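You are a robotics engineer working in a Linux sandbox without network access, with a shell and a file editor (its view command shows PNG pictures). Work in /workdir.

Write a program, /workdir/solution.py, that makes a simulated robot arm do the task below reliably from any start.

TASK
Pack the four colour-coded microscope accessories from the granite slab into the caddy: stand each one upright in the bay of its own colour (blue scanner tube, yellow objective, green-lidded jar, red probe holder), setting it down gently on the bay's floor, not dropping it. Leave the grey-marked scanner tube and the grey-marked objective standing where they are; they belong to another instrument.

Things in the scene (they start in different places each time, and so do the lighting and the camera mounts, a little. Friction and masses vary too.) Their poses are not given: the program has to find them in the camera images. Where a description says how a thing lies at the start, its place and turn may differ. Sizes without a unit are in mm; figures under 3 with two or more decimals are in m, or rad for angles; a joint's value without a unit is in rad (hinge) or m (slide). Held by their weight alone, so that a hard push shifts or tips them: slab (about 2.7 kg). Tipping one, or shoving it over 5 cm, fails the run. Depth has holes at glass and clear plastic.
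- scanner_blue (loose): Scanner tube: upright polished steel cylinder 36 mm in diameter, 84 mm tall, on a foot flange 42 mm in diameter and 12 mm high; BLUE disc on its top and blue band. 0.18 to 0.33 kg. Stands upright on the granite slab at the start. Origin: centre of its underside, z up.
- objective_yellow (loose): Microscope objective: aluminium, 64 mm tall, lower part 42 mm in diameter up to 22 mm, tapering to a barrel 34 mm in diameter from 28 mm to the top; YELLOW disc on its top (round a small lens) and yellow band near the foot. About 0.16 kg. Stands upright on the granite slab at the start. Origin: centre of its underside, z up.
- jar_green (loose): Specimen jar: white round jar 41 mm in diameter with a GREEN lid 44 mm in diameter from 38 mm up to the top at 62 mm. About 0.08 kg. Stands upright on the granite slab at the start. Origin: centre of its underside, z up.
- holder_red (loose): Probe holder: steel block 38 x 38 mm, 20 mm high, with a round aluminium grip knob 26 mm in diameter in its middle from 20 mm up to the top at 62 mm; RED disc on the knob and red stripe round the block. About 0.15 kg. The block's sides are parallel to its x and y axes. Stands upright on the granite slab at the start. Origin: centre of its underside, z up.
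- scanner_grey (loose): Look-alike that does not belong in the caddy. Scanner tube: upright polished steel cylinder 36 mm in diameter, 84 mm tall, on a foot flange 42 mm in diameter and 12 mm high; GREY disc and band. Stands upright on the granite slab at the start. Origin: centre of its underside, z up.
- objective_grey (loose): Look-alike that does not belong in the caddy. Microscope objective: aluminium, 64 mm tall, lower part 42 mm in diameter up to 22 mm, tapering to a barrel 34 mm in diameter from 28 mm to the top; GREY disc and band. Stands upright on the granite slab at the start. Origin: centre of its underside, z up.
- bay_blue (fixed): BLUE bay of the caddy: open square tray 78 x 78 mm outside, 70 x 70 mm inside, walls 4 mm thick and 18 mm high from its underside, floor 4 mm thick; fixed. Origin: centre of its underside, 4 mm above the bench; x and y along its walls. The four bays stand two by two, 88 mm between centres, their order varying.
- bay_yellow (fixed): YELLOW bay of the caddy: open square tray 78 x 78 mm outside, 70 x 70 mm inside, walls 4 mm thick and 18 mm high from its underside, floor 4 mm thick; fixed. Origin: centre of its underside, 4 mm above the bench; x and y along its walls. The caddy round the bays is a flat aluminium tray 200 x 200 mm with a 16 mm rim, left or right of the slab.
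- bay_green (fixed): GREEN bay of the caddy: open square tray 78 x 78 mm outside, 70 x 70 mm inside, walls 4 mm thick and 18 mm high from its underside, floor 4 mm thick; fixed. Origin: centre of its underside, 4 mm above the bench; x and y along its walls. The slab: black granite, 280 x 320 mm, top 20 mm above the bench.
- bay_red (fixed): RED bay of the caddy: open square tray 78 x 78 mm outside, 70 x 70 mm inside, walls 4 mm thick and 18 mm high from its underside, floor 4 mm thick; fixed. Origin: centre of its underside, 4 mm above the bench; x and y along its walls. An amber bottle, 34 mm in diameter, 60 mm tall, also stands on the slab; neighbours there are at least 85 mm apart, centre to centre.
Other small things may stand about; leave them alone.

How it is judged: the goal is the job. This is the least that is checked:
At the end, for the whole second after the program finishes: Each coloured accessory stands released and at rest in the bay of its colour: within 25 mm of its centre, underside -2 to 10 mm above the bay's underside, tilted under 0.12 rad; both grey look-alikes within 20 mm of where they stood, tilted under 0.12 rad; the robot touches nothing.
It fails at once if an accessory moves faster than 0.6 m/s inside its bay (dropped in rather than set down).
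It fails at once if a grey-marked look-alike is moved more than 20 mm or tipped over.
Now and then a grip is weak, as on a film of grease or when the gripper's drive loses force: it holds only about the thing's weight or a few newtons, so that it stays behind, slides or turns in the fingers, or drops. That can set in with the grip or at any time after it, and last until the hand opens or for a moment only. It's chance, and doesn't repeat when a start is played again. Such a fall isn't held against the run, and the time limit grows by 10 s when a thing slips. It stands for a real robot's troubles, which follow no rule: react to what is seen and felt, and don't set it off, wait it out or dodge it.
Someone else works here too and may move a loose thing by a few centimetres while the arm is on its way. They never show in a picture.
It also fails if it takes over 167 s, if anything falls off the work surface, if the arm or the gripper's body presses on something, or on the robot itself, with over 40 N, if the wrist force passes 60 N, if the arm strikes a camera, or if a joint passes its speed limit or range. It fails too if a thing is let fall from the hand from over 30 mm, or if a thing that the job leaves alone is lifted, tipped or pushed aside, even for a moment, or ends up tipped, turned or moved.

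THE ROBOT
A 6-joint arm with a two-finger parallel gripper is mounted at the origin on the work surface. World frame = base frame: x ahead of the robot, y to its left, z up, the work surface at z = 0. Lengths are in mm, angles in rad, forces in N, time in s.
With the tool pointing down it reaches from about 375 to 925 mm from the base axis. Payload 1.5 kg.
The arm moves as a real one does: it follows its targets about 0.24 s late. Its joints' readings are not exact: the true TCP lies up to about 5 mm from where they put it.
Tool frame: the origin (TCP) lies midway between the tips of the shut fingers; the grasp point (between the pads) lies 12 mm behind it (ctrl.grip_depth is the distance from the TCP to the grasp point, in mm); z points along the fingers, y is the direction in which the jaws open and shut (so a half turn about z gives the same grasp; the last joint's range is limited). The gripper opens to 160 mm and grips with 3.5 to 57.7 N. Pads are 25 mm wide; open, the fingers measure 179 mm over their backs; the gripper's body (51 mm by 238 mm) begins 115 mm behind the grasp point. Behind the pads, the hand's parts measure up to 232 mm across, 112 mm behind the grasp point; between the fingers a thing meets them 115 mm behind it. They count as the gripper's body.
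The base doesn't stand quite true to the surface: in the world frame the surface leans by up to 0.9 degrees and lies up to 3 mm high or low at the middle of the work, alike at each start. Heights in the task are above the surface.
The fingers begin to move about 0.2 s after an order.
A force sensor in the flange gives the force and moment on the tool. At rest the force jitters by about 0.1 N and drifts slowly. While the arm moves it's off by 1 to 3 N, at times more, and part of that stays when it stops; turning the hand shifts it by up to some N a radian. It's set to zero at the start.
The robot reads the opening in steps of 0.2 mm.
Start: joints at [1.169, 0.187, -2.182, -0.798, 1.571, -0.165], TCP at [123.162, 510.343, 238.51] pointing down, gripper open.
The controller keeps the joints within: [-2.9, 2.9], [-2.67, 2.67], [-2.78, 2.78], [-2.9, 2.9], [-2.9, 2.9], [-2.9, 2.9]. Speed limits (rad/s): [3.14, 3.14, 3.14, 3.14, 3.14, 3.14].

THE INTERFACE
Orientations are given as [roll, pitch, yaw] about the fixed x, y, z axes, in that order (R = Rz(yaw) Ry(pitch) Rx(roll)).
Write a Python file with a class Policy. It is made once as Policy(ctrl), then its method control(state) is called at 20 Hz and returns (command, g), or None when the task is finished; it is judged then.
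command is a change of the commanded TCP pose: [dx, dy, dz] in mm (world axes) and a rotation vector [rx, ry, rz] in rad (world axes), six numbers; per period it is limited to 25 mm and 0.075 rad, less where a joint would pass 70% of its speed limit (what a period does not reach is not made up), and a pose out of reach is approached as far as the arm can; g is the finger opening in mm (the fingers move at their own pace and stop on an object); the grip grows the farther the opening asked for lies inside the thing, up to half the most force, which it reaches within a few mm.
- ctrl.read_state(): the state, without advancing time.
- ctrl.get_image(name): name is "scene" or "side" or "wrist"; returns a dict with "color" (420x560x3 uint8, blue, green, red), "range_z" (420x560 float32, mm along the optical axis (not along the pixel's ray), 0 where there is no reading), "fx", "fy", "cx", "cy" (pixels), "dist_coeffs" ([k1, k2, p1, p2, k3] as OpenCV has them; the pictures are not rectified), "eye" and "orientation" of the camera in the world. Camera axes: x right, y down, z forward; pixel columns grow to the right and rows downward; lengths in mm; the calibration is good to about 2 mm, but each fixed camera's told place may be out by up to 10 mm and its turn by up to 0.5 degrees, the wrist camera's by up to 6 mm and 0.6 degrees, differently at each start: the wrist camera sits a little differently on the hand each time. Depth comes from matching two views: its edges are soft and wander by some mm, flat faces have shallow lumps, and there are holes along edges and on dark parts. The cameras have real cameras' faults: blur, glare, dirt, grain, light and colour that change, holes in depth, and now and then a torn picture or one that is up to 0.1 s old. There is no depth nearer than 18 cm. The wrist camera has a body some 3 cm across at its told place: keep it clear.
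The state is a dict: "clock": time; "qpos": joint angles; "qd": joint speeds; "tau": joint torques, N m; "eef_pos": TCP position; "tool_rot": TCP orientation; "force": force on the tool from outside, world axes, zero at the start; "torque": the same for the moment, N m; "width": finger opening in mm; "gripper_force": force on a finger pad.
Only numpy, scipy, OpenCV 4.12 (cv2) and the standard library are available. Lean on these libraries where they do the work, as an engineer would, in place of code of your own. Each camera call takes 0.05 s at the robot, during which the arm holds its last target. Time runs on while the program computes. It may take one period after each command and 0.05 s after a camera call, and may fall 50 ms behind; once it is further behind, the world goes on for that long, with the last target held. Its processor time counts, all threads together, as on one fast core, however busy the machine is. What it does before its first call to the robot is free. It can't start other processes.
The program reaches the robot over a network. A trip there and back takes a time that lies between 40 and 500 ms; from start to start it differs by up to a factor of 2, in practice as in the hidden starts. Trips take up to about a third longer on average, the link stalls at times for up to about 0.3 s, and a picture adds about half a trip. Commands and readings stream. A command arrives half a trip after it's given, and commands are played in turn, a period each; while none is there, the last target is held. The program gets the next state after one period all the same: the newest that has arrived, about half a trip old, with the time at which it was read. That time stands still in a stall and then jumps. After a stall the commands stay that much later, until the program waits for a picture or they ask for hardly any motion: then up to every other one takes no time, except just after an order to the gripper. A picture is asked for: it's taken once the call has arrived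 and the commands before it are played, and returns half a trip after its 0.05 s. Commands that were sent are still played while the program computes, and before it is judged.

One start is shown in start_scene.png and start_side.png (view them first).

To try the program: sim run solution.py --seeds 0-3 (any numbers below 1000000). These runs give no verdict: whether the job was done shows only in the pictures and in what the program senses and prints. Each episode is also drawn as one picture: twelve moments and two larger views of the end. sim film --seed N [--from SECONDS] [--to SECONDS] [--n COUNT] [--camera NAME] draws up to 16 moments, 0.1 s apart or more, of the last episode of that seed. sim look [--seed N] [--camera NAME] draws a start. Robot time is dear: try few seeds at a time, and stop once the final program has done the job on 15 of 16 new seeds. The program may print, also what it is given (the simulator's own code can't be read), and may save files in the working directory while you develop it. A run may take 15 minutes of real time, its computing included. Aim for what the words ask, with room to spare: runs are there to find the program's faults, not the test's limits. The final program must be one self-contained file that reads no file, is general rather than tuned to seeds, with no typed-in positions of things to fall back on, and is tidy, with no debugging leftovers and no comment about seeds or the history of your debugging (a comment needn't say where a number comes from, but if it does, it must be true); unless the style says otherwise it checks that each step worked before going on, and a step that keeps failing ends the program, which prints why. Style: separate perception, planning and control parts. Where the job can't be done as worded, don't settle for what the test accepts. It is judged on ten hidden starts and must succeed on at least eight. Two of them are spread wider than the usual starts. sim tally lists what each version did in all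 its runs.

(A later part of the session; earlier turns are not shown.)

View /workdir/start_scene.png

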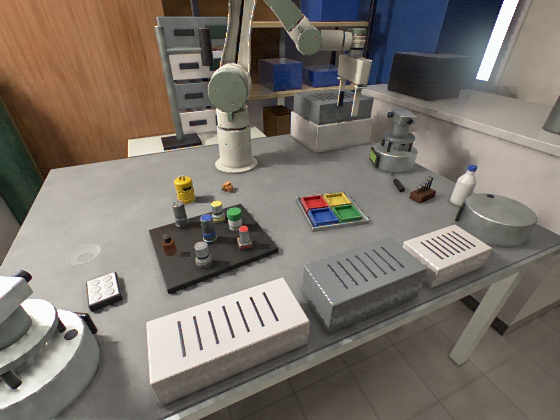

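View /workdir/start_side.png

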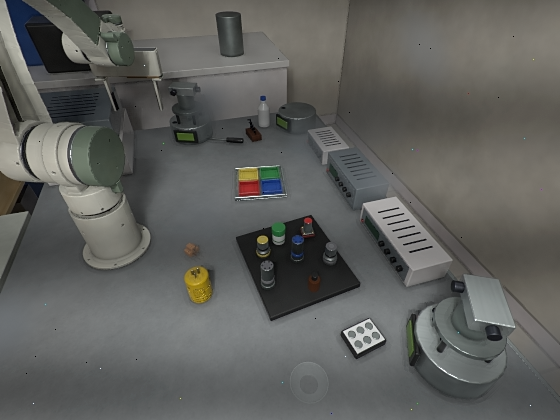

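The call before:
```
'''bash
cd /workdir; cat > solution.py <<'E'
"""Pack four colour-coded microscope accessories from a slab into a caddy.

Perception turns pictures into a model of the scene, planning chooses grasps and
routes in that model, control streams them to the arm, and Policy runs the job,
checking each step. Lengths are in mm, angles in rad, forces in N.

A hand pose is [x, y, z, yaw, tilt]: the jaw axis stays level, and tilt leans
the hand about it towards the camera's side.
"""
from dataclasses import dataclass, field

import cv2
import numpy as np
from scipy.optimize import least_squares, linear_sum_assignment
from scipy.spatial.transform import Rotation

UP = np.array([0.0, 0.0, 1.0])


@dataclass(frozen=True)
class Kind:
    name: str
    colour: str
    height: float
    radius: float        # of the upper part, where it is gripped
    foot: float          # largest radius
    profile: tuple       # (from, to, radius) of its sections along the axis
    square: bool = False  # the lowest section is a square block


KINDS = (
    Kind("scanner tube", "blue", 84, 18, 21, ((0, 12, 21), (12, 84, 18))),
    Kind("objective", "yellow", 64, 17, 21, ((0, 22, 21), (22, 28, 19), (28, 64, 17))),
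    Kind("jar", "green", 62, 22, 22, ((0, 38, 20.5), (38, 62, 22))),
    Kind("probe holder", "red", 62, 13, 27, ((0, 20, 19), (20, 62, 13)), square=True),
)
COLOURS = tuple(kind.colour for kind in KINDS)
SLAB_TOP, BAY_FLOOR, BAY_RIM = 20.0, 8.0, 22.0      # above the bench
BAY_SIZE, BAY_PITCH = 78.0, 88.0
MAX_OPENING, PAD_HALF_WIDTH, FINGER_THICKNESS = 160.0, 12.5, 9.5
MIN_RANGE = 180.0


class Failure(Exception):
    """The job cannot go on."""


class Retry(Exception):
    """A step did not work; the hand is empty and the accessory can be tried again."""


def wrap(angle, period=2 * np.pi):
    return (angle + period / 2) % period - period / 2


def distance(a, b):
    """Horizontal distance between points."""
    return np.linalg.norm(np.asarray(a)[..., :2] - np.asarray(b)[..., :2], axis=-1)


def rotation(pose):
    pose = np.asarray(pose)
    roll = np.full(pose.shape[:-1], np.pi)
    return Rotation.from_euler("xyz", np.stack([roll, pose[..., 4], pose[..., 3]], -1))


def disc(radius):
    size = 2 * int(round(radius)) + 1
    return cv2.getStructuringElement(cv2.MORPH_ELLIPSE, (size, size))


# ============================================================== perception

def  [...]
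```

View /workdir/dev/o.png

```text
[True, True] [array([-0.01,  0.01, 21.24]), array([-0.02,  0.01,  4.28])]
(array([ 451., -189.]), array([433., 237.])) 0.12202692031860352
shift [ 3.63 -2.32  5.86]
0.03738045692443848
   scanner tube [443.71 -54.32  17.47] 102.1 110.0 None
({'blue': array([479.74, 188.88,   6.83]), 'yellow': array([481.24, 276.87,   7.42]), 'green': array([393.26, 278.37,   8.23]), 'red': array([391.76, 190.38,   7.64])}, np.float64(1.553775769526955))
[[-0. -0. -0. -0.  0. -0.]] [ True]
shift [ 3.8  -2.37  5.47]
0.05948185920715332
   scanner tube [ 338.27 -122.8    20.47] 105.3 11.0 None
   jar [ 373.73 -204.03   19.63] 81.7 69.0 None
   objective [ 444.15 -283.48   18.5 ] 83.0 43.5 None
   scanner tube [445.61 -55.87  19.94] 104.7 37.0 None
   None [ 446.98 -172.33   19.18] 79.2 0.0 None
   probe holder [518.38 -94.1   19.05] 81.7 64.0 0.6083149909973145
   objective [ 561.86 -221.03   17.85] 82.5 5.0 None
[[ 0.  0. -0. -0. -0.  0.]] [ True]
shift [ 3.87 -2.24  5.78]
0.05840730667114258
   scanner tube [ 337.07 -121.77   20.47] 105.2 10.0 None
   jar [ 372.15 -203.45   19.97] 82.0 75.0 None
   objective [ 442.6  -283.38   18.95] 83.4 57.9949951171875 None
   scanner tube [443.42 -56.67  18.85] 103.7 82.0 None
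   None [ 445.35 -172.85   18.86] 79.0 0.0 None
   probe holder [516.63 -94.22  17.77] 80.2 85.0 0.6235485076904297
   objective [ 559.88 -221.02   17.16] 81.6 6.0 None
[[-0. -0. -0. -0.  0. -0.]] [ True]
shift [ 3.72 -2.26  5.47]
0.06264638900756836
   scanner tube [ 339.45 -125.06   19.43] 104.2 9.0 None
   jar [ 375.51 -205.36   19.18] 81.3 76.0 None
   objective [ 445.2  -285.21   18.91] 83.3 40.0 None
   scanner tube [445.99 -58.84  19.59] 104.5 30.0 None
   None [ 447.95 -173.74   19.24] 79.2 0.0 None
   probe holder [519.27 -95.43  19.45] 82.0 71.0 0.6440277695655823
   objective [ 562.95 -222.82   19.05] 83.5 4.0 None
[[-0. -0. -0. -0.  0. -0.]] [ True]
shift [ 3.64 -2.2   5.78]
0.06072235107421875
   scanner tube [ 338.51 -125.66   18.76] 103.6 7.0 None
   jar [ 374.68 -207.17   19.24] 81.4 62.0 None
   objective [ 444.2  -286.49   19.69] 84.3 58.0 None
   scanner tube [444.67 -59.66  18.32] 103.1 72.0 None
   None [ 446.91 -175.13   19.02] 79.1 0.0 None
   probe holder [518.93 -98.14  18.53] 81.0 81.0 0.6040969491004944
[[-0. -0.  0.  0.  0. -0.]] [ True]
0.05524873733520508
   jar [ 374.51 -205.1    18.74] 80.9 81.0 None
   objective [ 444.43 -285.45   17.59] 82.1 69.0 None
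   None [ 447.07 -174.02   18.29] 78.4 0.0 None
   probe holder [518.28 -95.11  18.16] 80.5 67.0 0.6102709770202637
[[-0. -0.  0.  0.  0. -0.]] [ True]
0.060268402099609375
   scanner tube [ 338.76 -123.87   19.56] 104.4 10.0 None
   jar [ 375.18 -205.08   18.71] 80.8 77.0 None
   objective [ 443.91 -285.24   17.58] 82.1 67.5 None
   None [ 447.06 -173.88   18.25] 78.4 0.0 None
   probe holder [518.19 -95.53  18.1 ] 80.4 72.0 0.6159753799438477
[[-0. -0.  0.  0.  0. -0.]] [ True]
0.0638113021850586
   jar [ 374.04 -204.1    18.14] 80.2 96.0 None
   scanner tube [445.35 -57.01  18.52] 103.3 115.0 None
   None [ 447.28 -172.65   17.74] 77.7 0.0 None
   probe holder [518.64 -93.7   17.67] 80.2 79.0 0.6345270872116089
   objective [ 562.57 -221.55   16.47] 81.0 7.0 None
[[-0. -0.  0.  0.  0. -0.]] [ True]
0.032460927963256836
({'blue': array([481.34, 188.78,   6.57]), 'yellow': array([481.53, 276.78,   7.25]), 'green': array([393.53, 276.97,   7.85]), 'red': array([393.34, 188.97,   7.18])}, np.float64(1.5686504367367324))
[[ 0. -0.  0.  0. -0.  0.]] [ True]
7
[445.35 -57.01  71.26   0.     0.  ] 66 [481.34 188.78  58.57   0.     0.  ] [166.82 123.34 109.59 109.59 109.59] 0.01093745231628418 0.005672454833984375 0.013481855392456055
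[ 443.91 -285.24   50.07    0.17    0.  ] 64 [481.53 276.78  39.25   0.17   0.  ] [148.91 146.72  90.85  90.85  90.85] 0.011564254760742188 0.008459806442260742 0.013189554214477539
[ 374.04 -204.1    48.19    0.      0.  ] 74 [393.53 276.97  37.85   0.     0.  ] [145.33 126.65  90.27  90.27  90.25] 0.011519193649291992 0.008511066436767578 0.01244044303894043
[518.64 -93.7   48.25   0.     0.  ] 56 [393.34 188.97  37.18  -0.64   0.  ] [89.59 89.59 89.59 89.59 89.59] 0.008500814437866211 0.004775285720825195 0.011062860488891602
```

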